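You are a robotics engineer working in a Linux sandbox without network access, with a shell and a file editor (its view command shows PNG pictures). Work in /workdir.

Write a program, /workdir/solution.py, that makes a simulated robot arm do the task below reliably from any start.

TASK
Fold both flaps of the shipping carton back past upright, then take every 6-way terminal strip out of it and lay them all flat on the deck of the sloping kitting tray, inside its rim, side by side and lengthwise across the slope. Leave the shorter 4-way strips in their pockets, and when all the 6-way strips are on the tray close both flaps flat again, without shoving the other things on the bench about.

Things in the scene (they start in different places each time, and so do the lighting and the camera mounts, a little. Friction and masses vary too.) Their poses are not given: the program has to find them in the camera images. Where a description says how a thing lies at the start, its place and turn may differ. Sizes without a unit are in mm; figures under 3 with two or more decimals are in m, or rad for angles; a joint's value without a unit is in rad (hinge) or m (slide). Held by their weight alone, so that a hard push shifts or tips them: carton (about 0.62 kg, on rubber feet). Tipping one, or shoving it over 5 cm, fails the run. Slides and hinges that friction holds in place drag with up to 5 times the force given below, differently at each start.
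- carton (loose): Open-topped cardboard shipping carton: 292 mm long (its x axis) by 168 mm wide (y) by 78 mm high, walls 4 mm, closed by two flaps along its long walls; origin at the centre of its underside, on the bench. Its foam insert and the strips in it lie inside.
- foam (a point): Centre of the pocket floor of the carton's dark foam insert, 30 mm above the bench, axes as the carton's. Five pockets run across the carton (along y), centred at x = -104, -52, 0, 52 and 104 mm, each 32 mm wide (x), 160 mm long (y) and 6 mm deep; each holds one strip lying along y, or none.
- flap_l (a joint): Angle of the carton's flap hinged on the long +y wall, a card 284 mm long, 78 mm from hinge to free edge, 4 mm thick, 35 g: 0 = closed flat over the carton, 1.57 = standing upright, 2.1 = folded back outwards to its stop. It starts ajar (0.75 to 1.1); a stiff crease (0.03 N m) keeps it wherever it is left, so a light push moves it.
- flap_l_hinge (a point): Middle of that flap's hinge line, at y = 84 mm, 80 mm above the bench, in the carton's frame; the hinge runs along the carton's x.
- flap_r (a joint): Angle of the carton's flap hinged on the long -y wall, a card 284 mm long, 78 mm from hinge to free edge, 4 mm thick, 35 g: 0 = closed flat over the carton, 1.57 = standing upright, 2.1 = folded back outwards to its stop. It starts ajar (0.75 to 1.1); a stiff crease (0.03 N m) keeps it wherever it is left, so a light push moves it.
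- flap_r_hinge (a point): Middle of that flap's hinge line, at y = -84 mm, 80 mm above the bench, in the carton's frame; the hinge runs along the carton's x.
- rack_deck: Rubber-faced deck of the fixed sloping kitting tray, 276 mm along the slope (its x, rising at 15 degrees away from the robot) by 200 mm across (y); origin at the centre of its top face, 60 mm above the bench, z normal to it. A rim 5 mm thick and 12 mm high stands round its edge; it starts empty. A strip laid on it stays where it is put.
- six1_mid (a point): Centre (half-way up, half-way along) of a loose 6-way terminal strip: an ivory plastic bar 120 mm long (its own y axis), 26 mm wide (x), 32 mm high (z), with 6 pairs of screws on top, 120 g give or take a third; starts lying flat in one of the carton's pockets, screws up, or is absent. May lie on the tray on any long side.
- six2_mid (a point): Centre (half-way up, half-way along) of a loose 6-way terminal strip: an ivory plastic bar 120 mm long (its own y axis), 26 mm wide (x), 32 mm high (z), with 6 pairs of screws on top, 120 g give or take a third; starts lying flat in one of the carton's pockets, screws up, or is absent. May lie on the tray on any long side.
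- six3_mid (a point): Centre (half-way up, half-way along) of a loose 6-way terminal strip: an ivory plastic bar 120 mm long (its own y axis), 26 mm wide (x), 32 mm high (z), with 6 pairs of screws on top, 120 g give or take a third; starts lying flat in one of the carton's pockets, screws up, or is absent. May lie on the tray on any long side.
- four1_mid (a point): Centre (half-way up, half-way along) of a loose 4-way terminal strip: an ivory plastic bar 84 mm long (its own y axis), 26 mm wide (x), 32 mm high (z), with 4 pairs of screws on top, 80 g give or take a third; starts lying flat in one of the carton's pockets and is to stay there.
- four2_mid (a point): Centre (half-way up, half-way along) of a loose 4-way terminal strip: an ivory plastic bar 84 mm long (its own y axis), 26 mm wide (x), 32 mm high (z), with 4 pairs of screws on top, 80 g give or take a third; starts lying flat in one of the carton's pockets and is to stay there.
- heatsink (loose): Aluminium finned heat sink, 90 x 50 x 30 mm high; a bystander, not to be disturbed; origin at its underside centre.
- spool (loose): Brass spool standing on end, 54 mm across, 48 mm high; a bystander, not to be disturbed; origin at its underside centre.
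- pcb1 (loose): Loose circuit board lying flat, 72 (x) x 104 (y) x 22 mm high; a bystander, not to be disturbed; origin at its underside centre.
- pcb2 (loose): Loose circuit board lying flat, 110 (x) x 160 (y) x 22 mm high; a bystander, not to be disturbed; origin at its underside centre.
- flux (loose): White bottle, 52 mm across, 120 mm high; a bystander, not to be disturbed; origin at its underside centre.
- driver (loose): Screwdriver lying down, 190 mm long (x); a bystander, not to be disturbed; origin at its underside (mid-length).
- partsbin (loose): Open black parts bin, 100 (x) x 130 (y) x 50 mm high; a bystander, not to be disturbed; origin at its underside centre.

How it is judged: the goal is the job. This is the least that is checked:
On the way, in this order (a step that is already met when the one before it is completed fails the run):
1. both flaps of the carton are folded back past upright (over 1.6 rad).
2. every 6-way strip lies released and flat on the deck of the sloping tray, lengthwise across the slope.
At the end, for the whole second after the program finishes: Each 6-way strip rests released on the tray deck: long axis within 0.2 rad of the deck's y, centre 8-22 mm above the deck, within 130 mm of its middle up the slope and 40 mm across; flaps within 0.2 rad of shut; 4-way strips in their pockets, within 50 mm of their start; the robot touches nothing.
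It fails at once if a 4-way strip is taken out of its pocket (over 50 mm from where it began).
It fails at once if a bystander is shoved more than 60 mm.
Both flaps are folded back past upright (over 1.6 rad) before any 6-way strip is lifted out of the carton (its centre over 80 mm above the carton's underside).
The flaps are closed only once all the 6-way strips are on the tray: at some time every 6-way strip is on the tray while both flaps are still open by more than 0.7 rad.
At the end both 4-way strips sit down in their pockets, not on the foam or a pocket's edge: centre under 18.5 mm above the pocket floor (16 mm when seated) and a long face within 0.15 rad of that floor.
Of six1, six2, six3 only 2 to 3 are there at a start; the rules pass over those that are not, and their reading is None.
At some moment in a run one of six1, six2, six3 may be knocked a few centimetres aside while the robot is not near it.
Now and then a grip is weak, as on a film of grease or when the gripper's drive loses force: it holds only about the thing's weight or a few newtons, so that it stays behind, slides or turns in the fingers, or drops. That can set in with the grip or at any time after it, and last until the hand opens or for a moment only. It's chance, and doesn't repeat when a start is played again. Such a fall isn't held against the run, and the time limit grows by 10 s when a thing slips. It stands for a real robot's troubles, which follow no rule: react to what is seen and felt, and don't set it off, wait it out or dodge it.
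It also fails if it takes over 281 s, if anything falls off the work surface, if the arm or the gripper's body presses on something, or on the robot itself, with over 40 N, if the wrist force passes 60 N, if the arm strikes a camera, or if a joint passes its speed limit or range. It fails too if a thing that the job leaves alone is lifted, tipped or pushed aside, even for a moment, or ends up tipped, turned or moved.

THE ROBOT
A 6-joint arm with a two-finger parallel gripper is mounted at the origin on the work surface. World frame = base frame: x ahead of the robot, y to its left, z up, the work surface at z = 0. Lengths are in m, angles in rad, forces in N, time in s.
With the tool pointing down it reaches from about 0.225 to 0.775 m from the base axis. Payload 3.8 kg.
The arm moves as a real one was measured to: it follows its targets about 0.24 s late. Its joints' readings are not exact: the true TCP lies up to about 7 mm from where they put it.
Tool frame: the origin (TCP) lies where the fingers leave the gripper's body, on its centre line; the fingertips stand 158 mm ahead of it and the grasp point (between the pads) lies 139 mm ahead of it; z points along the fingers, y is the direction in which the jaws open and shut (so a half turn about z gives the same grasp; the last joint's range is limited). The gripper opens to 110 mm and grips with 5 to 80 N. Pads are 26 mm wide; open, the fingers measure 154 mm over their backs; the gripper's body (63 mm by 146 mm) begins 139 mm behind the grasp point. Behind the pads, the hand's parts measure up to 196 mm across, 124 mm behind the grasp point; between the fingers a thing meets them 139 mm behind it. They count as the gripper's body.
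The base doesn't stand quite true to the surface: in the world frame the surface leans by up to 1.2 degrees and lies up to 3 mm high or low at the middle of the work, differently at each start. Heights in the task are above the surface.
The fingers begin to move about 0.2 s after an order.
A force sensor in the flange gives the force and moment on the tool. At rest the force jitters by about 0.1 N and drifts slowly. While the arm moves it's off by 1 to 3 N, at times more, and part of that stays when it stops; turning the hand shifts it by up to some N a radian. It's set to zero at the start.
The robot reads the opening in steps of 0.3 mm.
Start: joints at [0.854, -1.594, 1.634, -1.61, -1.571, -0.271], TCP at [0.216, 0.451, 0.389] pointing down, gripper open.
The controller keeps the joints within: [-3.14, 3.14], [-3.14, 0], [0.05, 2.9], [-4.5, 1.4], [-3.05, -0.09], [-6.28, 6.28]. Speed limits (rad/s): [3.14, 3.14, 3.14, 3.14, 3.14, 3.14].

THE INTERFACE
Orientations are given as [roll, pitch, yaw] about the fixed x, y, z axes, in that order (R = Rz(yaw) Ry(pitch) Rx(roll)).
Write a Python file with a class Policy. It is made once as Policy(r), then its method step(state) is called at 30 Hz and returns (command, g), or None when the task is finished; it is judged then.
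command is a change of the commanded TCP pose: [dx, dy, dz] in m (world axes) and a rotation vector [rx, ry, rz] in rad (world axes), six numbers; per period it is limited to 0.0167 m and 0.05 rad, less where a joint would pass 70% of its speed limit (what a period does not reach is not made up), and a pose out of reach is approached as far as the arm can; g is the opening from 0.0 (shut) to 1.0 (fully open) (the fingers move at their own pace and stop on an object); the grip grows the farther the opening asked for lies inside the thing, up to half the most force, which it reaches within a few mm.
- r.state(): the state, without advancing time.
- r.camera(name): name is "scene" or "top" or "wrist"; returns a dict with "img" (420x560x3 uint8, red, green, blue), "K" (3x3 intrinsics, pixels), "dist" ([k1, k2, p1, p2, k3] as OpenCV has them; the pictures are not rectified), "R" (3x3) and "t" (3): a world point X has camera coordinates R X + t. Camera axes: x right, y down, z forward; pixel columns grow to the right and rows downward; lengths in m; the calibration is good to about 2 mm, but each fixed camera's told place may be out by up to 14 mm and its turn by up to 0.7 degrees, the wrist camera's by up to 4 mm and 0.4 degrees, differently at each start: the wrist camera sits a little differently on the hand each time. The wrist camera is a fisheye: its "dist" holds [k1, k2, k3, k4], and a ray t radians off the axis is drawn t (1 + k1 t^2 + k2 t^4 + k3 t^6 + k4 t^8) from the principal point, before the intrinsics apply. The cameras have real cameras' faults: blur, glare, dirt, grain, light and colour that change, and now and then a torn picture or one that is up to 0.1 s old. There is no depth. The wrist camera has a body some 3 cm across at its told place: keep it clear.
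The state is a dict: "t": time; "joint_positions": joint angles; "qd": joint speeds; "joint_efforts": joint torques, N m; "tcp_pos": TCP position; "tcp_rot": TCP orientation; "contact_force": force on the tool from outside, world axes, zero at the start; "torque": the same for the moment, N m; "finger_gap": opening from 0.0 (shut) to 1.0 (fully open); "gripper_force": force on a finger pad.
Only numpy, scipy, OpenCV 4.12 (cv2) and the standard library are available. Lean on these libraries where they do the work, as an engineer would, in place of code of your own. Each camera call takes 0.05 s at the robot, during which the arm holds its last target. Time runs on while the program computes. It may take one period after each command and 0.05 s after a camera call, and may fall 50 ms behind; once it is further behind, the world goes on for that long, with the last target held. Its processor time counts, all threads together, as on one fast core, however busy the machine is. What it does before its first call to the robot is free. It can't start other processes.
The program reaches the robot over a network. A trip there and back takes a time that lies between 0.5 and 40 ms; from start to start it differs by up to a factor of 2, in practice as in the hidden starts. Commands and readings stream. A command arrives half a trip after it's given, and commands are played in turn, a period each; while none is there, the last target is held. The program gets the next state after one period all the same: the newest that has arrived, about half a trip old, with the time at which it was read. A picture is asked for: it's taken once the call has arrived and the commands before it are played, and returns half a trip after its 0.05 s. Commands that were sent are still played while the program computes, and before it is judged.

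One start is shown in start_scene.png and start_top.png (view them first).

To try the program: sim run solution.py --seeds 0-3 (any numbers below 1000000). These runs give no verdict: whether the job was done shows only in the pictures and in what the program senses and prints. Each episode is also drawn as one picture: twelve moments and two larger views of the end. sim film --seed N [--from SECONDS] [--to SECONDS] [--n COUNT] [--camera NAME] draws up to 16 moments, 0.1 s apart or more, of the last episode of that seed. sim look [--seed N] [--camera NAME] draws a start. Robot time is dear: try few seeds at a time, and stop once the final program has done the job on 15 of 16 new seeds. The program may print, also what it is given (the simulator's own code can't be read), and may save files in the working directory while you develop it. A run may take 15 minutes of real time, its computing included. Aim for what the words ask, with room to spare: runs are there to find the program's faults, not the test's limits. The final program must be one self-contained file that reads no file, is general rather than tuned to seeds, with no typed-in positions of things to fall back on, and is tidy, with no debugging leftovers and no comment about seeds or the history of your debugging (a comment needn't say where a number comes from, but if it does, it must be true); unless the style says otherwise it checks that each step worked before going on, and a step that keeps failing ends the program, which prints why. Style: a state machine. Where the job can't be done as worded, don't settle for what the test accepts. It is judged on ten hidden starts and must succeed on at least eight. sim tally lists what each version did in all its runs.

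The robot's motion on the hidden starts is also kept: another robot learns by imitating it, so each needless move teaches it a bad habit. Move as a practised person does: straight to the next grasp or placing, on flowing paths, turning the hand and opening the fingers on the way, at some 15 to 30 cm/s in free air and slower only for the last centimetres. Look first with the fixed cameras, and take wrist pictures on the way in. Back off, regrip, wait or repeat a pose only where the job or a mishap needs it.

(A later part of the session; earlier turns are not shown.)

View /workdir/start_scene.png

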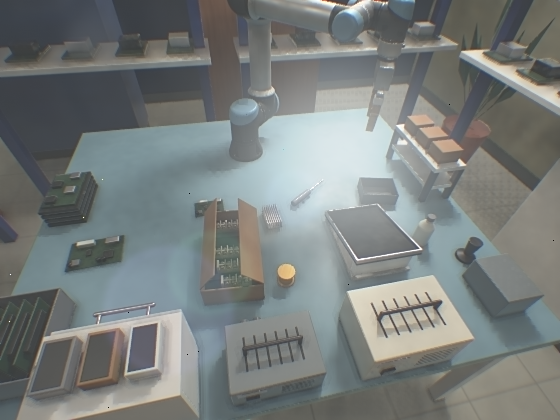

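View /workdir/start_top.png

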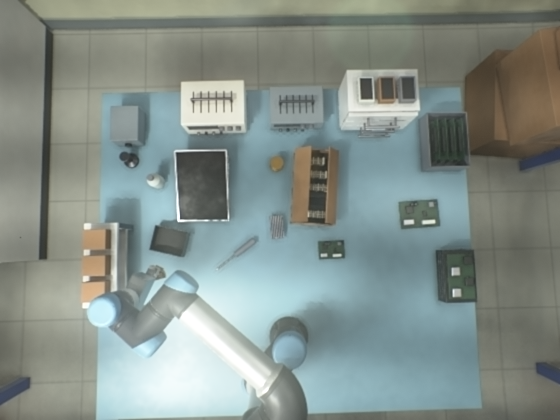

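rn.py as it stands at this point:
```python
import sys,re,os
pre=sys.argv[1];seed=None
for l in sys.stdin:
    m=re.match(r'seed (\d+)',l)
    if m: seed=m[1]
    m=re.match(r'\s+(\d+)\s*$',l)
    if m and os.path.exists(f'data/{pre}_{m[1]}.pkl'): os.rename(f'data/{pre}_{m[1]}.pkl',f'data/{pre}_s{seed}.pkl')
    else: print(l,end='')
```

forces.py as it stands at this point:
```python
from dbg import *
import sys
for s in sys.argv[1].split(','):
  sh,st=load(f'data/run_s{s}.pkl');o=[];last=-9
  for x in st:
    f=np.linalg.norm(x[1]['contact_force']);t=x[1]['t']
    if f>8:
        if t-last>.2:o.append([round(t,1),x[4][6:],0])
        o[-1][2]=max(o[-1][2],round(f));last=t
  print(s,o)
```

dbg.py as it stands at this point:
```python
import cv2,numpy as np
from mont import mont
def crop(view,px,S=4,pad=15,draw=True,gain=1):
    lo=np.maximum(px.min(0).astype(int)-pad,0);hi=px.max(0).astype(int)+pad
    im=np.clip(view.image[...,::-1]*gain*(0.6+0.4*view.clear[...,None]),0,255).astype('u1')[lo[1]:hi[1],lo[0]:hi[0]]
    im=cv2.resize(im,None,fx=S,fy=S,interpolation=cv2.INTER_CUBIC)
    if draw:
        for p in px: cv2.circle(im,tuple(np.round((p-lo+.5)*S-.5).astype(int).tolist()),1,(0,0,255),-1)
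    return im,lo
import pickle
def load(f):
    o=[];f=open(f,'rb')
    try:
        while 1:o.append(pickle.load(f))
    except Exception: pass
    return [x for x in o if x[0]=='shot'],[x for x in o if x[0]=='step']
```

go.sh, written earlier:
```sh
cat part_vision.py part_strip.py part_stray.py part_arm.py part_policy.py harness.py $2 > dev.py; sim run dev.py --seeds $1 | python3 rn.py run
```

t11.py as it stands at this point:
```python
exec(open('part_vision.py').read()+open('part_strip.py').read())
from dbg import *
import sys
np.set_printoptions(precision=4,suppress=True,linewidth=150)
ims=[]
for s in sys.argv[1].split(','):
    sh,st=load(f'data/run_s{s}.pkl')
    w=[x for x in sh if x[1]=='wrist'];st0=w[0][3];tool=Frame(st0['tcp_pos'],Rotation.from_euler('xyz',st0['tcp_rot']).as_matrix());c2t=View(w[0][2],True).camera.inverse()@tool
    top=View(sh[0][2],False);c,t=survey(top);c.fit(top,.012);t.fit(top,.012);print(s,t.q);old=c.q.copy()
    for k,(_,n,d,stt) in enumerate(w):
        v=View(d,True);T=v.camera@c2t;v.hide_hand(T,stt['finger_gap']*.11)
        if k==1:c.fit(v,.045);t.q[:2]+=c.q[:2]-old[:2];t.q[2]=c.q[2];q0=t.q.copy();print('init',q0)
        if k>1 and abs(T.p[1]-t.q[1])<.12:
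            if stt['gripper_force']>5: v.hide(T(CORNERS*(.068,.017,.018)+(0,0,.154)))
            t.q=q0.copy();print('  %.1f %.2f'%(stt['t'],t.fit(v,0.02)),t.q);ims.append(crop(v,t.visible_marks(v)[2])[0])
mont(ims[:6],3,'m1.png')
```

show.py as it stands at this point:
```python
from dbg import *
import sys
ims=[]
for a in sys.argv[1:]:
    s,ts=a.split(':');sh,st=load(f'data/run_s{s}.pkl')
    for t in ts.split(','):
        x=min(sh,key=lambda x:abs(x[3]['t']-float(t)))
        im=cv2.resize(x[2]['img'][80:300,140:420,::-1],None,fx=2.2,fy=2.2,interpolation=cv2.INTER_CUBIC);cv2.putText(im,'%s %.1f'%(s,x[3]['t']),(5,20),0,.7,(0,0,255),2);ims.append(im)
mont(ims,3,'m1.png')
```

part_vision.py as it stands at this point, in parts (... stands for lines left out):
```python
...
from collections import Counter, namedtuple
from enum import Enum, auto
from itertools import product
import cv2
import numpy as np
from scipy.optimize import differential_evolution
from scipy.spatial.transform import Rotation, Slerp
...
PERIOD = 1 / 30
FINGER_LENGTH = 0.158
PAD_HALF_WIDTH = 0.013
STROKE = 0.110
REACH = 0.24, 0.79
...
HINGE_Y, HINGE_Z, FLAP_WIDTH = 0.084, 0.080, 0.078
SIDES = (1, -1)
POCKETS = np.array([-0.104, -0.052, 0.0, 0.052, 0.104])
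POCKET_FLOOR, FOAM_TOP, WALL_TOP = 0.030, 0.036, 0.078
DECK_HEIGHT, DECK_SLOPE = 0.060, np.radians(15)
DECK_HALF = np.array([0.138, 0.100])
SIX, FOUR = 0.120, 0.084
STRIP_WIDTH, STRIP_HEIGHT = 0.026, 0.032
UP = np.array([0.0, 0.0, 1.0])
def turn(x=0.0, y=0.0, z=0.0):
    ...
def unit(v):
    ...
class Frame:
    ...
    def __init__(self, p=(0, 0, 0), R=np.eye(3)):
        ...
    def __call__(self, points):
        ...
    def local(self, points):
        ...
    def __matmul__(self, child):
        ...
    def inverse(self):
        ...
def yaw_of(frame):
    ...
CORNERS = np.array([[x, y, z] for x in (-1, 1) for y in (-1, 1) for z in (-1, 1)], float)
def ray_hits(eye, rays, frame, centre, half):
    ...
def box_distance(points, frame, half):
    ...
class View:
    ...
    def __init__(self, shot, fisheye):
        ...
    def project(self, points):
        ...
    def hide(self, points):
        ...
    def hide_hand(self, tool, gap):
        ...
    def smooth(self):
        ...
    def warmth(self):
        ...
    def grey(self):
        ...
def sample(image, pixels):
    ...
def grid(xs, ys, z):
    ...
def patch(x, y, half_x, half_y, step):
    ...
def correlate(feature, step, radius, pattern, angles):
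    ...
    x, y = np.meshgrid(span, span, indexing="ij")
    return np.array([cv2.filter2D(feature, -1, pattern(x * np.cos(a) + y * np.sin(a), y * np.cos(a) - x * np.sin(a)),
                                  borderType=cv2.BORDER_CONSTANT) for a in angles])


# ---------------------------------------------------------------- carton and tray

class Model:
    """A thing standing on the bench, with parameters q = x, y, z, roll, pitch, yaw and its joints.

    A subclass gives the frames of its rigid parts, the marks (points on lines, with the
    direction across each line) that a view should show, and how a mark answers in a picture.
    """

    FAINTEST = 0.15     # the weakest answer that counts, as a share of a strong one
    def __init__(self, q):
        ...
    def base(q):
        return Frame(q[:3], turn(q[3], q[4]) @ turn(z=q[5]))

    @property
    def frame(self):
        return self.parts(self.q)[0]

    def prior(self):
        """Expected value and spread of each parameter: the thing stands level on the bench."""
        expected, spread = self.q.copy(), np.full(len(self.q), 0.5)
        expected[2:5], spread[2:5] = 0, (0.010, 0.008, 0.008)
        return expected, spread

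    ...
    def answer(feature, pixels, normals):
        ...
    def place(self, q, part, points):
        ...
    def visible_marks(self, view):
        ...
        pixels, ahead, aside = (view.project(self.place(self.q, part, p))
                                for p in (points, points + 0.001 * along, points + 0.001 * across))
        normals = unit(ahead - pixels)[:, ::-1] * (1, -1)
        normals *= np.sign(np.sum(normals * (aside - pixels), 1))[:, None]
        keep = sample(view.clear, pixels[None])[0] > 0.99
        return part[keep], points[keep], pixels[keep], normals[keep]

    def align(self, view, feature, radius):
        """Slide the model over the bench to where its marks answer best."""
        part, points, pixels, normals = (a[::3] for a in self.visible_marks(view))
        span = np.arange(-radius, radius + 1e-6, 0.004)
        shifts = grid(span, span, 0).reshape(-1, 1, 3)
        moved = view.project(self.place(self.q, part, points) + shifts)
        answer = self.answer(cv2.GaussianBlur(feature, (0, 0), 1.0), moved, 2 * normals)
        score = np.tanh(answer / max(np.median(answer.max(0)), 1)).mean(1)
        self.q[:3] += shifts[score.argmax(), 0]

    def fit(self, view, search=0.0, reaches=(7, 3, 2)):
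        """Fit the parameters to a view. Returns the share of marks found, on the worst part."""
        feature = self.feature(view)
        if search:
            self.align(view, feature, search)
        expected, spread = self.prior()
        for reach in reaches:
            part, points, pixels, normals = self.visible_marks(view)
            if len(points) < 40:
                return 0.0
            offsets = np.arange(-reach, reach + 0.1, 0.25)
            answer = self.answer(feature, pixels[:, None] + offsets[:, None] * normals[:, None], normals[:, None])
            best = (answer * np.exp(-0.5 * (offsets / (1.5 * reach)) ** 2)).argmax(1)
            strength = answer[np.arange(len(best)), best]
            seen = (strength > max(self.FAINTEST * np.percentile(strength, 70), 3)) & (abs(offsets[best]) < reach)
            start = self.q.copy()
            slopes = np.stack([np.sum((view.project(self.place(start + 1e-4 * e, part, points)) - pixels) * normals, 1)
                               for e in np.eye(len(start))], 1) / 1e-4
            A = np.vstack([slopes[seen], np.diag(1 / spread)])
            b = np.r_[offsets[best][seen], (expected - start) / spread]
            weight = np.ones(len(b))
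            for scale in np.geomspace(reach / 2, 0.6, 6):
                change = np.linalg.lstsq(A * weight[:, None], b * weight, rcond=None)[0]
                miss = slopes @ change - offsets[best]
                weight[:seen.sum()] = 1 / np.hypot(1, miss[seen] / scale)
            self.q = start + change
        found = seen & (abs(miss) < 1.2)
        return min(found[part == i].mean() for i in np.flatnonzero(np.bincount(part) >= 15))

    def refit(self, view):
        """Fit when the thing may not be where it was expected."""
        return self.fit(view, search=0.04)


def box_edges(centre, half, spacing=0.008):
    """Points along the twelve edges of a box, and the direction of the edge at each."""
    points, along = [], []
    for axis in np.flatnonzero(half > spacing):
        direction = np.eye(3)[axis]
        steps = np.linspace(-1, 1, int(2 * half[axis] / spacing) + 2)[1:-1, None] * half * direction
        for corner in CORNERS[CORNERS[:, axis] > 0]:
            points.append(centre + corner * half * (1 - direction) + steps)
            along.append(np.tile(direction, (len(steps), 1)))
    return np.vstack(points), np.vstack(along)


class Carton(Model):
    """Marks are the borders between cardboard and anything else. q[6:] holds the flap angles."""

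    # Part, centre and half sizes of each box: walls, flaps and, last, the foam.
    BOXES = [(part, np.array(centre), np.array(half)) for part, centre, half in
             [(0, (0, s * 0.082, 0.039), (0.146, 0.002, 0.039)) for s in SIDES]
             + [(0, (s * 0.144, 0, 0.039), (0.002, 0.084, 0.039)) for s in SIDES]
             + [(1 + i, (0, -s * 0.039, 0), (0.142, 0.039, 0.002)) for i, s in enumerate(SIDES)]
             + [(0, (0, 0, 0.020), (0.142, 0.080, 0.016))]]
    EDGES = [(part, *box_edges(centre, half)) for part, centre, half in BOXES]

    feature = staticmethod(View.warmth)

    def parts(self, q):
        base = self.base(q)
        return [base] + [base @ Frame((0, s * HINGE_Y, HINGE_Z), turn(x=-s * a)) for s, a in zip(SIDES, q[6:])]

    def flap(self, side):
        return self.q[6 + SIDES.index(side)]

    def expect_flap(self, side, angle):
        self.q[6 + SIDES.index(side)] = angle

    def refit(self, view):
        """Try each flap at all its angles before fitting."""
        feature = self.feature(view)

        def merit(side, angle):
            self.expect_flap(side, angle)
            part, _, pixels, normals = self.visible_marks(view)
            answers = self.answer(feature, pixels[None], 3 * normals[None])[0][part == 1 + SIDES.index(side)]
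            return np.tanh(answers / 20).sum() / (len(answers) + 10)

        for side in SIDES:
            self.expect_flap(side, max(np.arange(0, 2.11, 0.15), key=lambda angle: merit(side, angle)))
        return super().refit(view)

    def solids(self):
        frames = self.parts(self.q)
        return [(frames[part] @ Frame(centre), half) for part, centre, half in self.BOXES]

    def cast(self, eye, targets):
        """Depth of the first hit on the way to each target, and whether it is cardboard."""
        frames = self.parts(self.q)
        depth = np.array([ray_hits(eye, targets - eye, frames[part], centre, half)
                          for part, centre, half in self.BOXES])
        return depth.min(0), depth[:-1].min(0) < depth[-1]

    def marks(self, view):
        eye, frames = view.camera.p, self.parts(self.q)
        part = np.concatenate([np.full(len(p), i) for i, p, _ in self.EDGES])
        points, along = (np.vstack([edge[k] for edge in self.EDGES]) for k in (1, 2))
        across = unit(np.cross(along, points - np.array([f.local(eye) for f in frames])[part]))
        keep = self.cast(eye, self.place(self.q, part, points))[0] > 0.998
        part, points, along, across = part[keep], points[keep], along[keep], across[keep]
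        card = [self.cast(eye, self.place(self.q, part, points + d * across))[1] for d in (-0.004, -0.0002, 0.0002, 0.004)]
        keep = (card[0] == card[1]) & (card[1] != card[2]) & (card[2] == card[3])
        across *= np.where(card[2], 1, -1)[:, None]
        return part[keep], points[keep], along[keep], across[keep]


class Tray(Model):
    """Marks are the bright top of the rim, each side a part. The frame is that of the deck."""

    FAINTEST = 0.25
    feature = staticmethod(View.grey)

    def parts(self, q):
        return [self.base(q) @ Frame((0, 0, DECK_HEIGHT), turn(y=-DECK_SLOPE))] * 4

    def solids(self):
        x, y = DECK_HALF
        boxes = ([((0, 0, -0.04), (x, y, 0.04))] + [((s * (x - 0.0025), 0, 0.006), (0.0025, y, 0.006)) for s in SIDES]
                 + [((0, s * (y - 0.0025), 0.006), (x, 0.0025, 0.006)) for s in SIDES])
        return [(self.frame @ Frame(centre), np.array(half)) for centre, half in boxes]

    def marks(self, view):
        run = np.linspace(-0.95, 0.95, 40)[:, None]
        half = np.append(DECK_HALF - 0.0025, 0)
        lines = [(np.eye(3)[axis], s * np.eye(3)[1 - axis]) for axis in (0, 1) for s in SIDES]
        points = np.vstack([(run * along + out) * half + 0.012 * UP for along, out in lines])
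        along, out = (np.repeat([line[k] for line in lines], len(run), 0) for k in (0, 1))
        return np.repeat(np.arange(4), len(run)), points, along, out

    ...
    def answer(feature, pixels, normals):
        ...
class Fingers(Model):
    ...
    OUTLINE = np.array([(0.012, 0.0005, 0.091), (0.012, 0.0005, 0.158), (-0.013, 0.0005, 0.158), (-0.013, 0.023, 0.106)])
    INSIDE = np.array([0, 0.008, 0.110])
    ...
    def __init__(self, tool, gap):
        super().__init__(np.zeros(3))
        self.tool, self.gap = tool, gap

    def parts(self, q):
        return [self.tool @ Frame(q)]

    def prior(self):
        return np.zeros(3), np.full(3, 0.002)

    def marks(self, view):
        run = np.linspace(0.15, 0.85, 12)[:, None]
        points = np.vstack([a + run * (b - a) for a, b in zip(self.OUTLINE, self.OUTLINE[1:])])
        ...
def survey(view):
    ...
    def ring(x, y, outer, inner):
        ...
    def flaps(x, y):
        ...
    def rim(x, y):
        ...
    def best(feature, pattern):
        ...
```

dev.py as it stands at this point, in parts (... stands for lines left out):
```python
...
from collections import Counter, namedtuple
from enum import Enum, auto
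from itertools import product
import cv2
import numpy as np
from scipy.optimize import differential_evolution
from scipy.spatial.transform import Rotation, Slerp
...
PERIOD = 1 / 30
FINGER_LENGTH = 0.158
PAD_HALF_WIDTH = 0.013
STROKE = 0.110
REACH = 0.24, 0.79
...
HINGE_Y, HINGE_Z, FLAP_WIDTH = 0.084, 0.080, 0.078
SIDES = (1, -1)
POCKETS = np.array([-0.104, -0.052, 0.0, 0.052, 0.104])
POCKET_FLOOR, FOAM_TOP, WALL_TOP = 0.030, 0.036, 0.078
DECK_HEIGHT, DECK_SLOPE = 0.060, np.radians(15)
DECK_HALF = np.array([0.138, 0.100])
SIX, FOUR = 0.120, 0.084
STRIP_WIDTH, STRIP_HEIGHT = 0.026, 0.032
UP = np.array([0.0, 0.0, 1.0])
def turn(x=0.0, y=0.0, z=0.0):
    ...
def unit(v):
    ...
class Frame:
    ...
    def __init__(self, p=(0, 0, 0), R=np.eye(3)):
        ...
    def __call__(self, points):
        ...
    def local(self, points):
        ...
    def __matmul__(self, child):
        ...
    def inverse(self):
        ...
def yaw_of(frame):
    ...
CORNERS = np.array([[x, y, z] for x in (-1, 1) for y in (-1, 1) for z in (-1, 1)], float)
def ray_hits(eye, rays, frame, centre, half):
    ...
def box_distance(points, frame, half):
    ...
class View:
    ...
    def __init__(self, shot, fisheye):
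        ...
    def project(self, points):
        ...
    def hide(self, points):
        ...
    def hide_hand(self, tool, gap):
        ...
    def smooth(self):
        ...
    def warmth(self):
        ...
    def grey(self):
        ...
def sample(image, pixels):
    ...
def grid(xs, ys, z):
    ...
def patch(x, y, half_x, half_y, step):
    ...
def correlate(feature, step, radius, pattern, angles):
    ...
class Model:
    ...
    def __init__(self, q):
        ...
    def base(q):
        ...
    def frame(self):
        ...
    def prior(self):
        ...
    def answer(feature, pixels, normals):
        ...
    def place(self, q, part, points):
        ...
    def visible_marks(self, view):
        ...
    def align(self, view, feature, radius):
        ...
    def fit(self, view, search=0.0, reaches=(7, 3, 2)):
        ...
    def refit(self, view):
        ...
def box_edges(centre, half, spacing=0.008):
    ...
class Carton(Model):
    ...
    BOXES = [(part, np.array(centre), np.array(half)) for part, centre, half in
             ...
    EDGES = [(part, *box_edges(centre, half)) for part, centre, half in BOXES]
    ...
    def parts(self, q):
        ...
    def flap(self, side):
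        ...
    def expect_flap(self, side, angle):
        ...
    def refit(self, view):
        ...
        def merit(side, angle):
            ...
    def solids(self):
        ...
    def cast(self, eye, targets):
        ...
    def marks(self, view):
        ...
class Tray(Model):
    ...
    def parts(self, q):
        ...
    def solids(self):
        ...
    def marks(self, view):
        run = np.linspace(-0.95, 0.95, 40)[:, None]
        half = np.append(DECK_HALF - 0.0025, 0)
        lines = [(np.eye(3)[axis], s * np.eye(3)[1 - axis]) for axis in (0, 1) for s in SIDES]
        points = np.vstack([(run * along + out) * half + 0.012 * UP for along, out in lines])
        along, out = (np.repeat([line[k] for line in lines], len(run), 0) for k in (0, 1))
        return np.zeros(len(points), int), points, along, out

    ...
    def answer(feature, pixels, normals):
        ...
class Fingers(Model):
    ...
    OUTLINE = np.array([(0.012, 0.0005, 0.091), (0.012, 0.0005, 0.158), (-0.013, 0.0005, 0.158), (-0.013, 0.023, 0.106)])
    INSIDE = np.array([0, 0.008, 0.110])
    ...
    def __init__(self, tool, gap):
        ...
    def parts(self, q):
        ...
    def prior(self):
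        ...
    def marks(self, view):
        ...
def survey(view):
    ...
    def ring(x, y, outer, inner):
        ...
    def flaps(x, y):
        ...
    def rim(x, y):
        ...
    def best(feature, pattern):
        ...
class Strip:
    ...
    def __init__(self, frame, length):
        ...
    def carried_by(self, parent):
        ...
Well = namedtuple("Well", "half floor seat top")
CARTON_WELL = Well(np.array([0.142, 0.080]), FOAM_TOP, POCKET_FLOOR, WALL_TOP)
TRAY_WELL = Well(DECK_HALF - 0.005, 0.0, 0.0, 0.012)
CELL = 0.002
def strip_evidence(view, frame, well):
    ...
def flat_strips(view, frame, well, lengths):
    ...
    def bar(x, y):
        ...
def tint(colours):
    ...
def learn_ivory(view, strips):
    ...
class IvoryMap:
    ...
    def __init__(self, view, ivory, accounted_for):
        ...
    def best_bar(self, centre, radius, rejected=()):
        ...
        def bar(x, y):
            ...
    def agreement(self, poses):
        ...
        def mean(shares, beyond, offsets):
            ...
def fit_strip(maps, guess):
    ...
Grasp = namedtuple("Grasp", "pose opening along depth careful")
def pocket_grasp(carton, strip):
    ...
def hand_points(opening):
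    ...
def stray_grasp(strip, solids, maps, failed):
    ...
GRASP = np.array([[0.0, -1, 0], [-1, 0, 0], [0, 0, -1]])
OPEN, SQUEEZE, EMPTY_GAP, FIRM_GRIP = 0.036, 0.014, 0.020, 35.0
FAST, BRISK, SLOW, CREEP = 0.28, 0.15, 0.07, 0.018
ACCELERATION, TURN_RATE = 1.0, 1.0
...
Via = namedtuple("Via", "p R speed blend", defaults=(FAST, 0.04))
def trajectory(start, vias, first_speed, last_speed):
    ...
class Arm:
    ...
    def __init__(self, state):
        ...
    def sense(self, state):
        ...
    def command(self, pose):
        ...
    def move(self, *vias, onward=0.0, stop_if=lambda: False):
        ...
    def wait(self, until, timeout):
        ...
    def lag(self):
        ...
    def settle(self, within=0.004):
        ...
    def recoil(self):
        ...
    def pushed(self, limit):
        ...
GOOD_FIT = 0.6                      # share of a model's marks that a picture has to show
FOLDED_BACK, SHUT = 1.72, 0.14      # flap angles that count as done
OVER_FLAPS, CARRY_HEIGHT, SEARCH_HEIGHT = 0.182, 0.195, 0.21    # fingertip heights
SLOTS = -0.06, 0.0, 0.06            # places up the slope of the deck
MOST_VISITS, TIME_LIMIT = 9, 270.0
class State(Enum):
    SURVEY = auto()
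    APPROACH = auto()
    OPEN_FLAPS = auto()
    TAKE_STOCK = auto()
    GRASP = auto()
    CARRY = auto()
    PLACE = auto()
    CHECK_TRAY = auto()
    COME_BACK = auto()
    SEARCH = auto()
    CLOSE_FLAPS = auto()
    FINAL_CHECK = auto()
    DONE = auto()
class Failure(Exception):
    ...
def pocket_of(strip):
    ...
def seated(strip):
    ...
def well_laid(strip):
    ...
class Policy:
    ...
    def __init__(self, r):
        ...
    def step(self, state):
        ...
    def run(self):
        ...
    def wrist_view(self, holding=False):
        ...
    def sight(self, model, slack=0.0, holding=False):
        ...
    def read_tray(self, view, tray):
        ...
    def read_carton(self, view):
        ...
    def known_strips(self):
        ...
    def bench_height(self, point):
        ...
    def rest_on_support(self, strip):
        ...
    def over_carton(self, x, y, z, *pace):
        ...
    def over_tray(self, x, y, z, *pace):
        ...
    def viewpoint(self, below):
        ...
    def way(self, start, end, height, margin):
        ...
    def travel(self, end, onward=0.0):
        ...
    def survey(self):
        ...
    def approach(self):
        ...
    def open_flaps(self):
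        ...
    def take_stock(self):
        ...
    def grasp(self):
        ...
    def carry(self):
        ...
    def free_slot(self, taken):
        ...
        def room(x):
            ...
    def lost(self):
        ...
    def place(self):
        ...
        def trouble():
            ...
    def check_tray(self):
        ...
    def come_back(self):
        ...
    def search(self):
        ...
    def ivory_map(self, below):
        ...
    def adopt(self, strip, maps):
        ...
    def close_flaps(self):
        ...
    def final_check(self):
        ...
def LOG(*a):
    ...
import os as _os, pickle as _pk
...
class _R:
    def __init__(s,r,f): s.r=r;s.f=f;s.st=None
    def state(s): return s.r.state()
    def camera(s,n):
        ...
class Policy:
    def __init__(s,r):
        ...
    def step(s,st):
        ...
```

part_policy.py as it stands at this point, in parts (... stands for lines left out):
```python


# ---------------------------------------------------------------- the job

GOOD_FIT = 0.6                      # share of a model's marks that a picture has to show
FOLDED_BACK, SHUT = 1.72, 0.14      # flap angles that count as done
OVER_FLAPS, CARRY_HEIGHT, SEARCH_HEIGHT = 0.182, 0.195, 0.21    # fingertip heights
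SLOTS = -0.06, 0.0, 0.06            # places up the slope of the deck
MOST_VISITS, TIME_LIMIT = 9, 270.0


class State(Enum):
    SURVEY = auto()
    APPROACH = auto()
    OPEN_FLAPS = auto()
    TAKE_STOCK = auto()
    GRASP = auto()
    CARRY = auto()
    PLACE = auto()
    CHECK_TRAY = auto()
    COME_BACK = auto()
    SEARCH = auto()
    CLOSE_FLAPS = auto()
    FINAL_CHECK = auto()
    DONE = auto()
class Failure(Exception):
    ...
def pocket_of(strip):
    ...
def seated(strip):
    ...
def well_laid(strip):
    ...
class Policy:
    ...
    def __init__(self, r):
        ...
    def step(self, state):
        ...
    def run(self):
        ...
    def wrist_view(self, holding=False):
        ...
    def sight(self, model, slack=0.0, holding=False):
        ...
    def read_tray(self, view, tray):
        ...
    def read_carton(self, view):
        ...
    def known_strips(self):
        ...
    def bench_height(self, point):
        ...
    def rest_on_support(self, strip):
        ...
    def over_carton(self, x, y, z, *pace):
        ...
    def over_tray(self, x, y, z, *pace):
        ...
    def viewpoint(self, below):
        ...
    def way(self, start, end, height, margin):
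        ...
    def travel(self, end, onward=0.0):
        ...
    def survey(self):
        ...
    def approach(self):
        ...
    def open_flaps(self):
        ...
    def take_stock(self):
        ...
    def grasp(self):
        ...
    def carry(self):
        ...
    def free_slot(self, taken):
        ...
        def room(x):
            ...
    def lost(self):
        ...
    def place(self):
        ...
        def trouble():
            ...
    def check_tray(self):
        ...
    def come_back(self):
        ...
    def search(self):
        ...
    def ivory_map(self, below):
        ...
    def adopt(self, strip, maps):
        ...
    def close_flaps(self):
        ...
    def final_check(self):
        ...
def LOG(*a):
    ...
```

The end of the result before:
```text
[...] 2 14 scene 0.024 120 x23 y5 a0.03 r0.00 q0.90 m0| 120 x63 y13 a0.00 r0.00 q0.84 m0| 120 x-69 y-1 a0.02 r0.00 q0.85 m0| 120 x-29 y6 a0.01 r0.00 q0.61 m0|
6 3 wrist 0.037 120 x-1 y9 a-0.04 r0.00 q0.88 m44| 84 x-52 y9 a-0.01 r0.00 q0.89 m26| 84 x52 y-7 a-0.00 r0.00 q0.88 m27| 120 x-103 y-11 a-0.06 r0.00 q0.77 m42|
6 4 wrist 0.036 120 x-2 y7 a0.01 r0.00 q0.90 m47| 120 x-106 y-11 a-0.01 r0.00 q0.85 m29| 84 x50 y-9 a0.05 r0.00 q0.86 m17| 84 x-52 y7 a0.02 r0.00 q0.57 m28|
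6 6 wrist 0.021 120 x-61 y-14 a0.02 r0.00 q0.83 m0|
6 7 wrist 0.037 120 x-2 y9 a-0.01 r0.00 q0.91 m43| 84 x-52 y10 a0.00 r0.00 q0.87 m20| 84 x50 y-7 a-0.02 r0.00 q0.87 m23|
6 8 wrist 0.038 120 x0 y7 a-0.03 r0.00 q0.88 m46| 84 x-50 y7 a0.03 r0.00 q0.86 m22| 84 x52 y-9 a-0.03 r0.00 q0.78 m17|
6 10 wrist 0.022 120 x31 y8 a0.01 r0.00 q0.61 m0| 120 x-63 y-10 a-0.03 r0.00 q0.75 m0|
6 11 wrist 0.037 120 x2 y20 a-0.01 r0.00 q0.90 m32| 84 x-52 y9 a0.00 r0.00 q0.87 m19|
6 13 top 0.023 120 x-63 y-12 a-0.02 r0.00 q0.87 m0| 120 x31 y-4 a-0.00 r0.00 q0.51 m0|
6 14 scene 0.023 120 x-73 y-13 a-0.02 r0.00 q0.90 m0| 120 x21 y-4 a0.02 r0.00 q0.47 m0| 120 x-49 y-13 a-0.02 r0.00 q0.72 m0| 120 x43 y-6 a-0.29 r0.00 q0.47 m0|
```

```bash
cd /workdir; cat > brief.py <<'E'
import sys,re
o=''
for l in open('last.txt'):
    l=l.rstrip()
    if l.startswith('seed') and 'drawn' not in l: o+='\n'+l[:40]
    elif 'peaks' in l: o+=l[l.index('{'):]+'\n   '
    elif m:=re.match(r'\s+([\d.]+) ([A-Z_]+)$',l): o+=' '+m[2][:2]+m[2].split('_')[-1][:3].lower()*('_' in m[2])+m[1]
    elif m:=re.match(r'\s+sight (\w)\w+ ([\d.]+) \[(.*?)\]',l):
        d=sum(float(x)**2 for x in m[3].split())**.5
        if float(m[2])<.8 or (d>4 and not re.search(r'AP[\d.]+$',o)): o+=' <%s %s %.0f>'%(m[1],m[2],d)
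    elif re.search(r'short 0.0$|slot -?0.0(6)?$|printed|drawn|survey|r0.00|^\d+ run',l) and 'grasp' not in l: pass
    else: o+=' ['+l.strip()+']'
print(o)
E
sed -i 's/| python3 rn.py run/| python3 rn.py run > last.txt; python3 brief.py; python3 forces.py $1/' go.sh; bash go.sh 12,13,14,15,16,17,18,19
```

```text

seed 12: stopped at 6.18 s: the force at{'wrist_N': 78.0, 'joint_speed': 0.3}
    SU0.0 AP0.0 <C 0.53 21> <C 0.75 28> OPfla3.7 AP5.0 <C 0.67 44> OPfla5.3
seed 13: ran (36.49 s, 0.08 s of it whil{'wrist_N': 5.78, 'joint_speed': 0.29}
    SU0.0 AP0.0 OPfla3.5 TAsto6.1 GR6.3 CA8.1 PL10.7 CHtra12.5 CObac12.5 GR14.4 CA15.9 PL18.4 CHtra20.2 CObac20.2 GR22.1 CA23.7 PL26.2 CHtra28.0 CObac28.0 CLfla30.4 FIche35.0 [Done: 3 six-way strips lie on the tray and the carton is closed.]
seed 14: ran (38.44 s, 0.22 s of it whil{'wrist_N': 13.6, 'joint_speed': 0.33}
    SU0.0 AP0.3 OPfla3.7 TAsto6.2 GR6.4 CA8.2 <T 1.00 6> PL10.9 CHtra12.7 CObac12.7 TAsto14.7 GR15.6 CA17.3 PL20.0 CHtra21.8 CObac21.8 GR23.8 CA25.4 <T 0.78 1> PL28.0 CHtra29.8 CObac29.8 CLfla32.4 FIche37.0 [Done: 3 six-way strips lie on the tray and the carton is closed.]
seed 15: ran (34.19 s, 0.08 s of it whil{'wrist_N': 7.12, 'joint_speed': 0.26}
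    SU0.0 AP0.0 OPfla1.9 TAsto4.8 GR4.9 CA6.7 <T 1.00 9> PL9.3 CHtra11.1 CObac11.1 GR13.1 CA14.6 PL17.1 CHtra18.9 CObac18.9 GR20.8 CA22.3 PL24.8 CHtra26.6 CObac26.6 CLfla28.1 FIche32.7 [Done: 3 six-way strips lie on the tray and the carton is closed.]
seed 16: ran (28.8 s, 0.07 s of it while{'wrist_N': 8.52, 'joint_speed': 0.31}
    SU0.0 AP0.0 OPfla3.2 TAsto6.0 GR6.1 CA7.9 <T 1.00 10> PL10.3 CHtra12.2 <T 1.00 10> <T 1.00 10> CObac12.5 GR14.6 CA16.1 PL18.6 CHtra20.4 CObac20.4 CLfla22.7 FIche27.3 [Done: 2 six-way strips lie on the tray and the carton is closed.]
seed 17: ran (34.04 s, 0.07 s of it whil{'wrist_N': 5.59, 'joint_speed': 0.25}
    SU0.0 AP0.0 OPfla2.3 TAsto5.1 GR5.2 CA7.0 <T 1.00 8> PL9.4 CHtra11.2 CObac11.2 GR13.2 CA14.7 PL17.1 CHtra18.9 CObac18.9 GR20.9 CA22.4 PL24.8 CHtra26.6 CObac26.6 CLfla28.0 FIche32.6 [Done: 3 six-way strips lie on the tray and the carton is closed.]
seed 18: ran (8.09 s, 0.33 s of it while{'wrist_N': 6.65, 'joint_speed': 0.29}
    SU0.0 AP0.0 <C 0.77 26> OPfla3.3 TAsto6.2 <C 0.14 3> <C 0.13 10> <C 0.09 42> <C 0.13 42> [Stopped in TAKE_STOCK: the carton cannot be made out.]
seed 19: ran (26.9 s, 0.07 s of it while{'wrist_N': 14.53, 'joint_speed': 0.24}
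    SU0.0 AP0.0 OPfla3.1 TAsto5.7 GR5.9 CA7.6 <T 1.00 13> PL9.6 CHtra11.5 <T 0.74 12> <T 1.00 10> CObac11.8 GR13.5 CA15.0 PL17.0 CHtra18.9 CObac18.9 CLfla20.8 FIche25.4 [Done: 2 six-way strips lie on the tray and the carton is closed.]
12 [[4.4, 'OPEN_FLAPS', 21], [6.2, 'OPEN_FLAPS', 74]]
13 []
14 [[5.7, 'OPEN_FLAPS', 10], [8.3, 'CARRY', 8], [29.1, 'PLACE', 17]]
15 [[6.8, 'CARRY', 9], [14.6, 'CARRY', 8]]
16 [[4.2, 'OPEN_FLAPS', 9], [7.9, 'CARRY', 10]]
17 []
18 []
19 [[10.7, 'PLACE', 17]]
```

```bash
cd /workdir; grep -A14 -E "^seed (12|18|16|19):" last.txt | cut -c1-200; cat > t12.py <<'E'
exec(open('part_vision.py').read()+open('part_strip.py').read())
from dbg import *
import sys
np.set_printoptions(precision=4,suppress=True,linewidth=150)
ims=[]
for s in sys.argv[1].split(','):
    sh,st=load(f'data/run_s{s}.pkl')
    w=[x for x in sh if x[1]=='wrist'];st0=w[0][3];tool=Frame(st0['tcp_pos'],Rotation.from_euler('xyz',st0['tcp_rot']).as_matrix());c2t=View(w[0][2],True).camera.inverse()@tool
    top=View(sh[0][2],False);c,t=survey(top);print(s,c.q,c.fit(top,.012),c.q);ims.append(crop(top,c.visible_marks(top)[2],S=5)[0])
    for k,(_,n,d,stt) in list(enumerate(w))[1:3]:
        v=View(d,True);T=v.camera@c2t;v.hide_hand(T,stt['finger_gap']*.11)
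        print('  ',stt['t'],c.fit(v,.045),c.q);ims.append(crop(v,c.visible_marks(v)[2],S=3,pad=25)[0])
mont(ims,3,'m1.png')
E
python3 t12.py 12,18
```

View /workdir/m1.png

```text
seed 12: stopped at 6.18 s: the force at the wrist passed 60 N (6.18 s, 0.17 s of it while the program computed)
  peaks (forces smoothed over 0.04 s; joint_speed as a share of its limit): {'wrist_N': 78.0, 'joint_speed': 0.3}
  printed:
    0.0 SURVEY
      survey (np.float64(0.8559322033898306), np.float64(1.0))
    0.0 APPROACH
      sight Carton 0.53 [  7.591 -13.527  14.722] [-0.005 -0.002 -0.083  0.795  0.864] False
      sight Carton 0.75 [ 20.589 -13.676 -12.89 ] [-0.003  0.004 -0.085 -0.008  1.299] True
    3.7 OPEN_FLAPS
    5.0 APPROACH
      sight Carton 0.67 [-39.999 -18.896   3.485] [-0.006 -0.004 -0.096 -0.033  1.281] False
    5.3 OPEN_FLAPS
seed 13: ran (36.49 s, 0.08 s of it while the program computed)
  peaks (forces smoothed over 0.04 s; joint_speed as a share of its limit): {'wrist_N': 5.78, 'joint_speed': 0.29}
  printed:
--
seed 16: ran (28.8 s, 0.07 s of it while the program computed)
  peaks (forces smoothed over 0.04 s; joint_speed as a share of its limit): {'wrist_N': 8.52, 'joint_speed': 0.31}
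  printed:
    0.0 SURVEY
      survey (np.float64(0.8188976377952756), np.float64(0.975))
    0.0 APPROACH
      sight Carton 0.95 [10.165 12.899 17.125] [-0.006  0.    -0.041  0.823  1.082] False
    3.2 OPEN_FLAPS
    6.0 TAKE_STOCK
      sight Carton 0.96 [ 0.273 -0.28  -1.548] [-0.011 -0.001 -0.04   1.886  1.913] True
         84 x-52 y12 a0.00 r0.00 q0.89 m20| 84 x0 y-2 a-0.03 r0.00 q0.84 m31| 120 x106 y6 a-0.02 r0.00 q0.90 m43| 120 x-104 y-6 a0.01 r0.00 q0.91 m44|
    6.1 GRASP
      short 0.0
    7.9 CARRY
      sight Tray 1.00 [ 2.724  8.693 -4.537] [-0.005 -0.002  0.106] False
--
seed 18: ran (8.09 s, 0.33 s of it while the program computed)
  peaks (forces smoothed over 0.04 s; joint_speed as a share of its limit): {'wrist_N': 6.65, 'joint_speed': 0.29}
  printed:
    0.0 SURVEY
      survey (np.float64(0.88), np.float64(1.0))
    0.0 APPROACH
      sight Carton 0.77 [ 17.257 -16.778  -9.512] [ 0.002  0.003 -0.112  0.716  1.211] False
    3.3 OPEN_FLAPS
    6.2 TAKE_STOCK
      sight Carton 0.14 [ 2.501  0.752 -1.522] [-0.002  0.002 -0.118  1.942  1.984] True
      sight Carton 0.13 [ 6.042  0.126 -7.537] [ 0.002 -0.001 -0.116  2.232  1.579] True
      sight Carton 0.09 [-41.746   2.496   1.251] [-0.001 -0.009 -0.122  2.126  1.631] True
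      sight Carton 0.13 [-41.939   1.961   1.284] [-0.    -0.01  -0.123  2.132  1.524] True
    Stopped in TAKE_STOCK: the carton cannot be made out.
seed 19: ran (26.9 s, 0.07 s of it while the program computed)
  peaks (forces smoothed over 0.04 s; joint_speed as a share of its limit): {'wrist_N': 14.53, 'joint_speed': 0.24}
  printed:
    0.0 SURVEY
      survey (np.float64(0.6951219512195121), np.float64(0.975))
    0.0 APPROACH
      sight Carton 0.98 [-12.267 -18.289  20.918] [-0.    -0.005 -0.115  1.023  0.96 ] False
    3.1 OPEN_FLAPS
    5.7 TAKE_STOCK
      sight Carton 1.00 [ 0.517 -0.525 -0.512] [-0.001 -0.013 -0.113  1.916  1.912] True
         120 x-0 y2 a0.00 r0.00 q0.91 m48| 120 x-52 y6 a-0.01 r0.00 q0.91 m45| 84 x52 y6 a0.01 r0.00 q0.88 m27| 84 x-104 y10 a-0.00 r0.00 q0.89 m23|
    5.9 GRASP
      short 0.0
    7.6 CARRY
      sight Tray 1.00 [ 4.415 11.855  1.698] [ 0.004 -0.005  0.008] False
12 [ 0.475 -0.309  0.     0.     0.    -0.06   0.92   0.92 ] 0.8559322033898306 [ 0.4797 -0.316  -0.0172 -0.0027  0.0018 -0.0851  0.7436  0.8226]
   3.5167 0.8085106382978723 [ 0.4778 -0.3258  0.0093 -0.0052 -0.0023 -0.0867  0.8557  0.8004]
   3.675 1.0 [ 0.4795 -0.3246  0.0124 -0.0073 -0.0043 -0.082   0.8378  0.7896]
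18 [ 0.49  -0.254  0.     0.     0.    -0.12   0.92   0.92 ] 0.88 [ 0.4894 -0.2539 -0.0219 -0.0039  0.0041 -0.1066  0.8438  1.0443]
   3.3 0.7380952380952381 [ 0.5067 -0.272  -0.0297  0.0011  0.0025 -0.1122  0.7133  1.2183]
   6.2833 0.16216216216216217 [ 0.5098 -0.294  -0.0367 -0.0035  0.0007 -0.1251  0.5709  1.2274]
```

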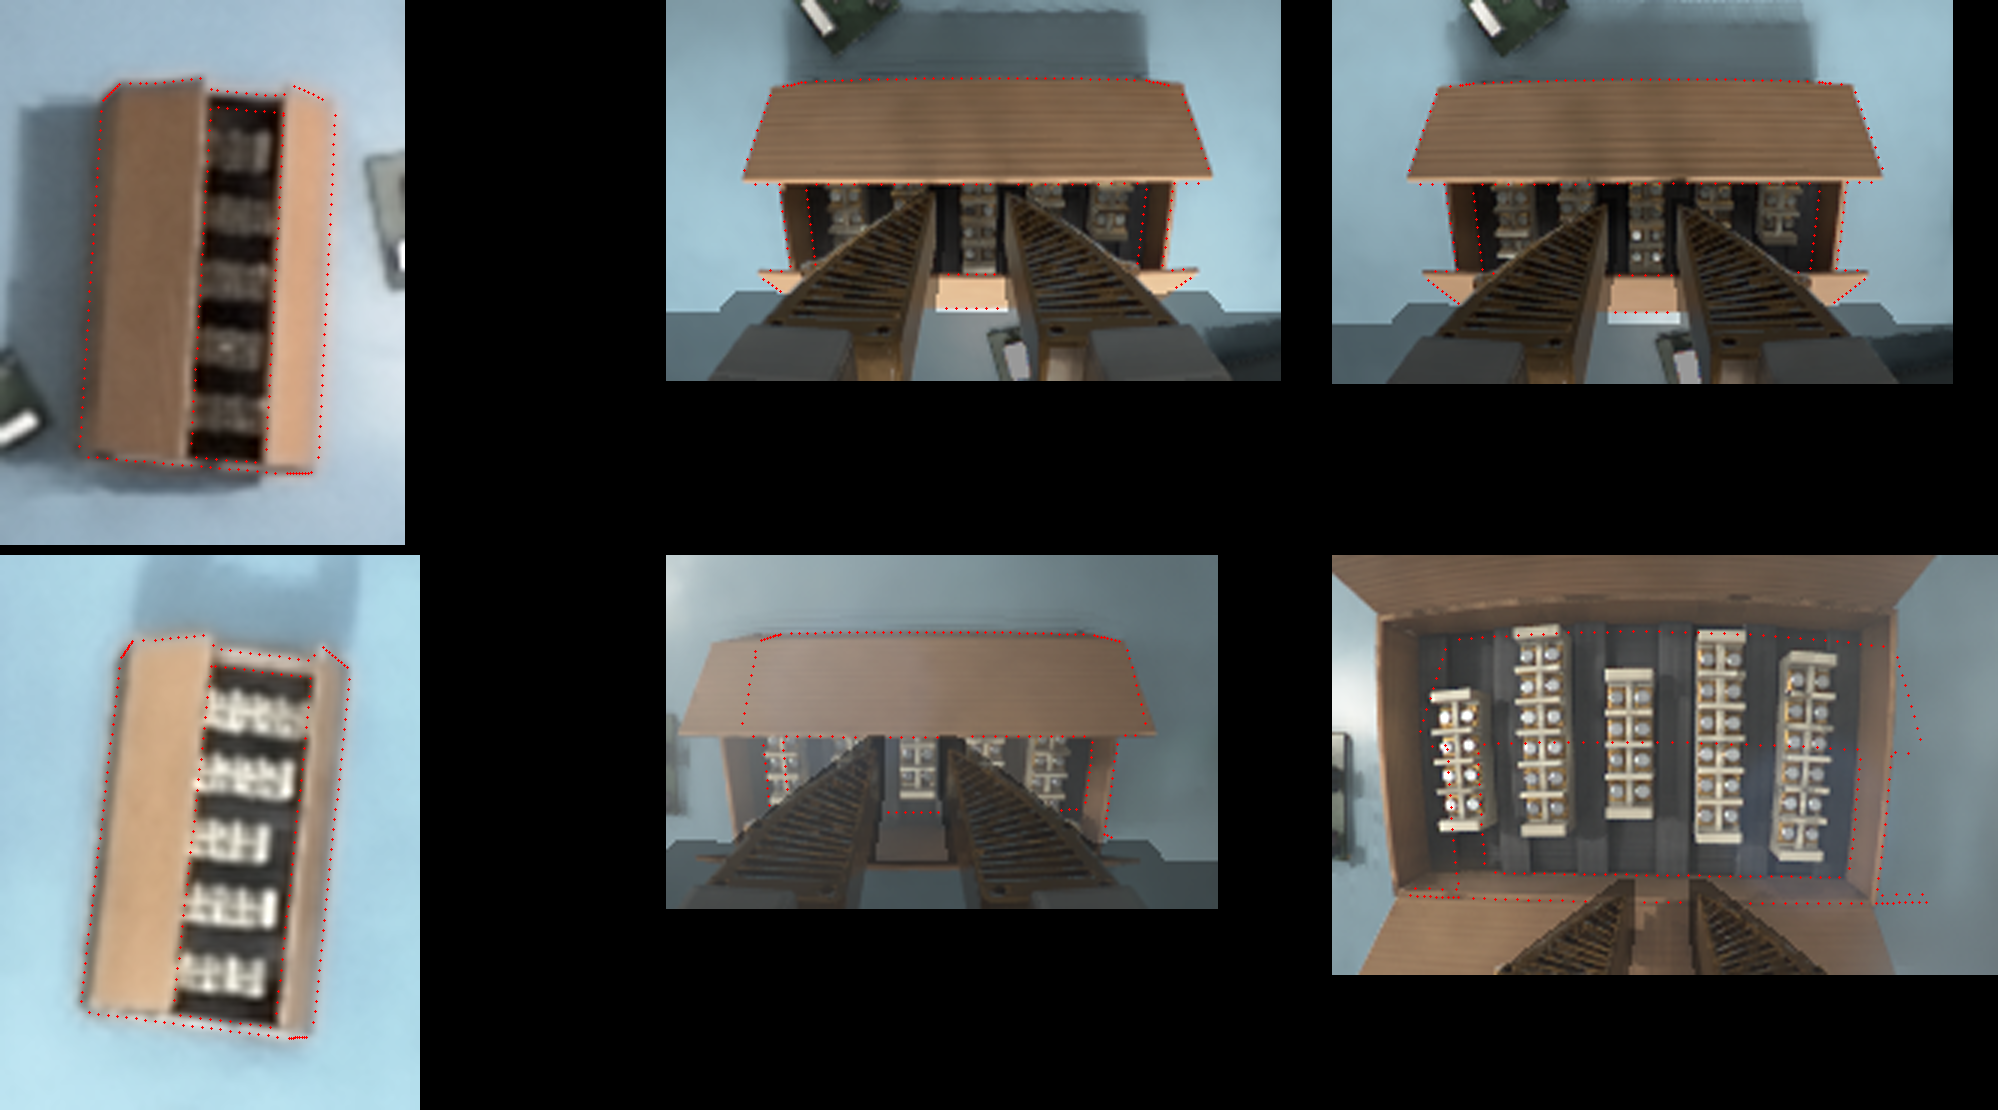

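```bash
cd /workdir; cat > ed.py <<'E'
def rep(f,*pairs):
    s=open(f).read()
    for a,b in zip(pairs[::2],pairs[1::2]):
        assert a in s,a
        s=s.replace(a,b)
    open(f,'w').write(s)
def between(f,a,b,new):
    s=open(f).read();i=s.index(a);j=s.index(b,i);open(f,'w').write(s[:i]+new+s[j:])
E
python3 - <<'E'
from ed import *
f='part_vision.py'
rep(f,'''    def prior(self):
        """Expected value and spread of each parameter: the thing stands level on the bench."""''','''    def prior(self, view):
        """Expected value and spread of each parameter: the thing stands level on the bench.

        Only the wrist camera is near enough to tell height from apparent size.
        """''',"(0.010, 0.008, 0.008)","(0.010 if view.fisheye else 0.001, 0.008, 0.008)","self.prior()","self.prior(view)","    def prior(self):","    def prior(self, view):")
between(f,'    def align(','    def fit(','''    def align(self, view, feature, radius):
        """Shift the model, mostly along the bench, to where its marks answer best."""
        part, points, _, normals = (a[::3] for a in self.visible_marks(view))
        span = np.arange(-radius, radius + 1e-6, 0.005)
        lifts = (-0.012, 0, 0.012) if view.fisheye else (0,)
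        shifts = np.array([grid(span, span, z) for z in lifts]).reshape(-1, 1, 3)
        moved = view.project(self.place(self.q, part, points) + shifts)
        answer = self.answer(cv2.GaussianBlur(feature, (0, 0), 1.0), moved, 2 * normals)
        merit = np.tanh(answer / max(np.median(answer.max(0)), 1))
        self.q[:3] += shifts[sum(merit[:, group].mean(1) for group in facing(normals, 4)).argmax(), 0]

''')
rep(f,"share of marks found, on the worst part.","share of marks found on the worst part or side.",
'''        return min(found[part == i].mean() for i in np.flatnonzero(np.bincount(part) >= 15))
''','''        parts = [part == i for i in np.flatnonzero(np.bincount(part) >= 20)]
        return min(found[group].mean() for group in parts + facing(normals, 12))
''','''class Model:''','''def facing(normals, fewest):
    """Masks of the marks that face left, right, up and down in the picture, where there are enough."""
    side = np.round(np.arctan2(normals[:, 1], normals[:, 0]) / (np.pi / 2)) % 4
    return [side == i for i in range(4) if np.sum(side == i) >= fewest]


class Model:''','''        return [self.base(q) @ Frame((0, 0, DECK_HEIGHT), turn(y=-DECK_SLOPE))] * 4''','''        return [self.base(q) @ Frame((0, 0, DECK_HEIGHT), turn(y=-DECK_SLOPE))]''',
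"rim, each side a part. The","rim. The","np.repeat(np.arange(4), len(run)), points","np.zeros(len(points), int), points",
'''        return self.fit(view, search=0.04)
''','''        start = self.q.copy()
        share = self.fit(view)
        if share < SURE_FIT:
            self.q = start
            share = self.fit(view, search=0.045)
        return share
''',"def facing(",'''GOOD_FIT, SURE_FIT = 0.6, 0.75     # shares of a model's marks that a picture has to show


def facing(''')
between(f,'''        """Try each flap''','    def solids','''        """As for any model, but if that fails try each flap at all its angles first."""
        start, feature = self.q.copy(), self.feature(view)
        share = super().refit(view)
        if share >= GOOD_FIT:
            return share

        def merit(side, angle):
            self.expect_flap(side, angle)
            part, _, pixels, normals = self.visible_marks(view)
            answers = self.answer(feature, pixels[None], 4 * normals[None])[0][part == 1 + SIDES.index(side)]
            return np.tanh(answers / 20).sum() / (len(answers) + 10)

        self.q = start
        for side in SIDES:
            self.expect_flap(side, max(np.arange(0, 2.11, 0.15), key=lambda angle: merit(side, angle)))
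        return super().refit(view)

''')
rep('part_policy.py',"GOOD_FIT = 0.6                      # share of a model's marks that a picture has to show\n","")
E
cat > t13.py <<'E'
exec(open('part_vision.py').read()+open('part_strip.py').read())
from dbg import *
import sys,glob,time
np.set_printoptions(precision=3,suppress=True,linewidth=170)
rng=np.random.default_rng(0)
for f in sorted(glob.glob('data/run_s*.pkl')+glob.glob('data/drop*.pkl')):
    sh,st=load(f)
    w=[x for x in sh if x[1]=='wrist'];st0=w[0][3];tool=Frame(st0['tcp_pos'],Rotation.from_euler('xyz',st0['tcp_rot']).as_matrix());c2t=View(w[0][2],True).camera.inverse()@tool
    top=View([x for x in sh if x[1]=='top'][0][2],False);c,t=survey(top);a=c.fit(top,.012);b=t.fit(top,.012);q0=c.q.copy()
    _,n,d,stt=w[1];v=View(d,True);T=v.camera@c2t;v.hide_hand(T,stt['finger_gap']*.11)
    t0=time.time();s=c.fit(v,.045);dt=time.time()-t0;q1=c.q.copy();bad=[]
    for k in range(12):
        c.q=q0+rng.uniform(-1,1,8)*[.012,.012,.005,0,0,.025,.08,.08];s2=c.fit(v,.045)
        if np.abs(c.q-q1)[:3].max()>.003 or np.abs(c.q-q1)[6:].max()>.06: bad.append((round(float(s2),2),round(float(np.abs(c.q-q1)[:3].max()*1e3)),round(float(np.abs(c.q-q1)[6:].max()),2)))
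    print(f[5:-4],'%.2f %.2f | %.2f %.2fs'%(a,b,s,dt),q1-q0,round(q1[2],3),bad)
E
python3 t13.py; grep -A26 -E "^seed 14:" last.txt | tail -9| cut -c1-200
```

```text
drop_s0 0.64 0.93 | 0.97 0.03s [-0.006 -0.005  0.011 -0.001 -0.004  0.007 -0.013  0.012] 0.01 []
drop_s11 0.72 0.97 | 1.00 0.03s [ 0.025 -0.004  0.    -0.007 -0.012 -0.013  0.059  0.001] 0.0 []
drop_s3 0.72 0.97 | 0.97 0.02s [ 0.001  0.01   0.004  0.003 -0.008  0.002  0.059  0.05 ] 0.004 []
drop_s8 0.75 1.00 | 0.97 0.02s [ 0.001  0.005  0.005 -0.003 -0.007 -0.005  0.04   0.002] 0.005 []
drop_s9 0.73 1.00 | 0.68 0.02s [-0.01  -0.006  0.005 -0.006 -0.001  0.006  0.057  0.051] 0.004 []
run_s1 0.71 1.00 | 0.93 0.02s [ 0.011 -0.027  0.004  0.     0.002 -0.001  0.069  0.   ] 0.004 []
run_s12 0.77 1.00 | 0.96 0.02s [ 0.002 -0.013  0.012 -0.005 -0.005 -0.001  0.106 -0.019] 0.012 []
run_s13 0.73 0.97 | 1.00 0.03s [-0.01  -0.012  0.006 -0.003 -0.     0.003  0.061  0.052] 0.005 []
run_s14 0.78 0.07 | 0.93 0.02s [ 0.003 -0.016  0.007 -0.005 -0.005 -0.012  0.075 -0.017] 0.007 []
run_s15 0.75 0.97 | 0.63 0.02s [ 0.001 -0.01   0.007 -0.003 -0.004 -0.006  0.041 -0.051] 0.007 []
run_s16 0.68 0.97 | 0.95 0.02s [ 0.01   0.011  0.012 -0.     0.002  0.002  0.024  0.038] 0.012 []
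run_s17 0.74 0.97 | 0.96 0.03s [ 0.019 -0.011  0.011 -0.001 -0.007 -0.007  0.021  0.037] 0.011 []
run_s18 0.72 0.97 | 0.96 0.03s [-0.001 -0.016  0.009 -0.002 -0.005 -0.002  0.068  0.   ] 0.009 [(0.96, 0, 0.07), (0.97, 0, 0.07), (0.96, 0, 0.07), (0.96, 0, 0.07), (0.96, 0, 0.08)]
run_s19 0.62 0.97 | 0.97 0.02s [-0.011 -0.019  0.006 -0.003 -0.003 -0.018  0.076 -0.019] 0.005 [(0.97, 0, 0.06), (0.97, 0, 0.1), (0.97, 0, 0.08)]
run_s2 0.70 1.00 | 0.97 0.02s [-0.01  -0.01   0.007 -0.004 -0.011 -0.002  0.031  0.013] 0.007 []
run_s3 0.72 0.97 | 0.97 0.02s [ 0.001  0.01   0.004  0.003 -0.01   0.002  0.063  0.051] 0.004 []
run_s4 0.70 1.00 | 0.85 0.02s [ 0.012 -0.003  0.004 -0.009  0.001  0.004  0.064 -0.   ] 0.003 []
run_s5 0.75 1.00 | 0.94 0.03s [ 0.006 -0.001 -0.001  0.001 -0.     0.005  0.044  0.028] -0.001 []
run_s6 0.73 1.00 | 0.91 0.02s [ 0.008  0.005  0.009 -0.004 -0.002 -0.01   0.016  0.025] 0.009 []
    10.9 PLACE
    12.7 CHECK_TRAY
      sight Tray 1.00 [ 0.071  0.798 -0.423] [-0.    -0.     0.064] False
         120 x-61 y-3 a0.00 r0.00 q0.92 m0|
    12.7 COME_BACK
      sight Carton 0.98 [-0.373  0.369  1.344] [-0.002 -0.002  0.083  1.895  1.932] False
         120 x-1 y58 a0.02 r0.00 q0.75 m0| 120 x104 y-25 a0.04 r0.00 q0.72 m0| 120 x-52 y1 a-0.03 r0.00 q0.48 m0| 120 x50 y-15 a-0.06 r0.00 q0.54 m0|
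    14.7 TAKE_STOCK
      sight Carton 0.97 [ 0.02   0.178 -0.373] [-0.007 -0.005  0.083  1.886  1.975] True
```

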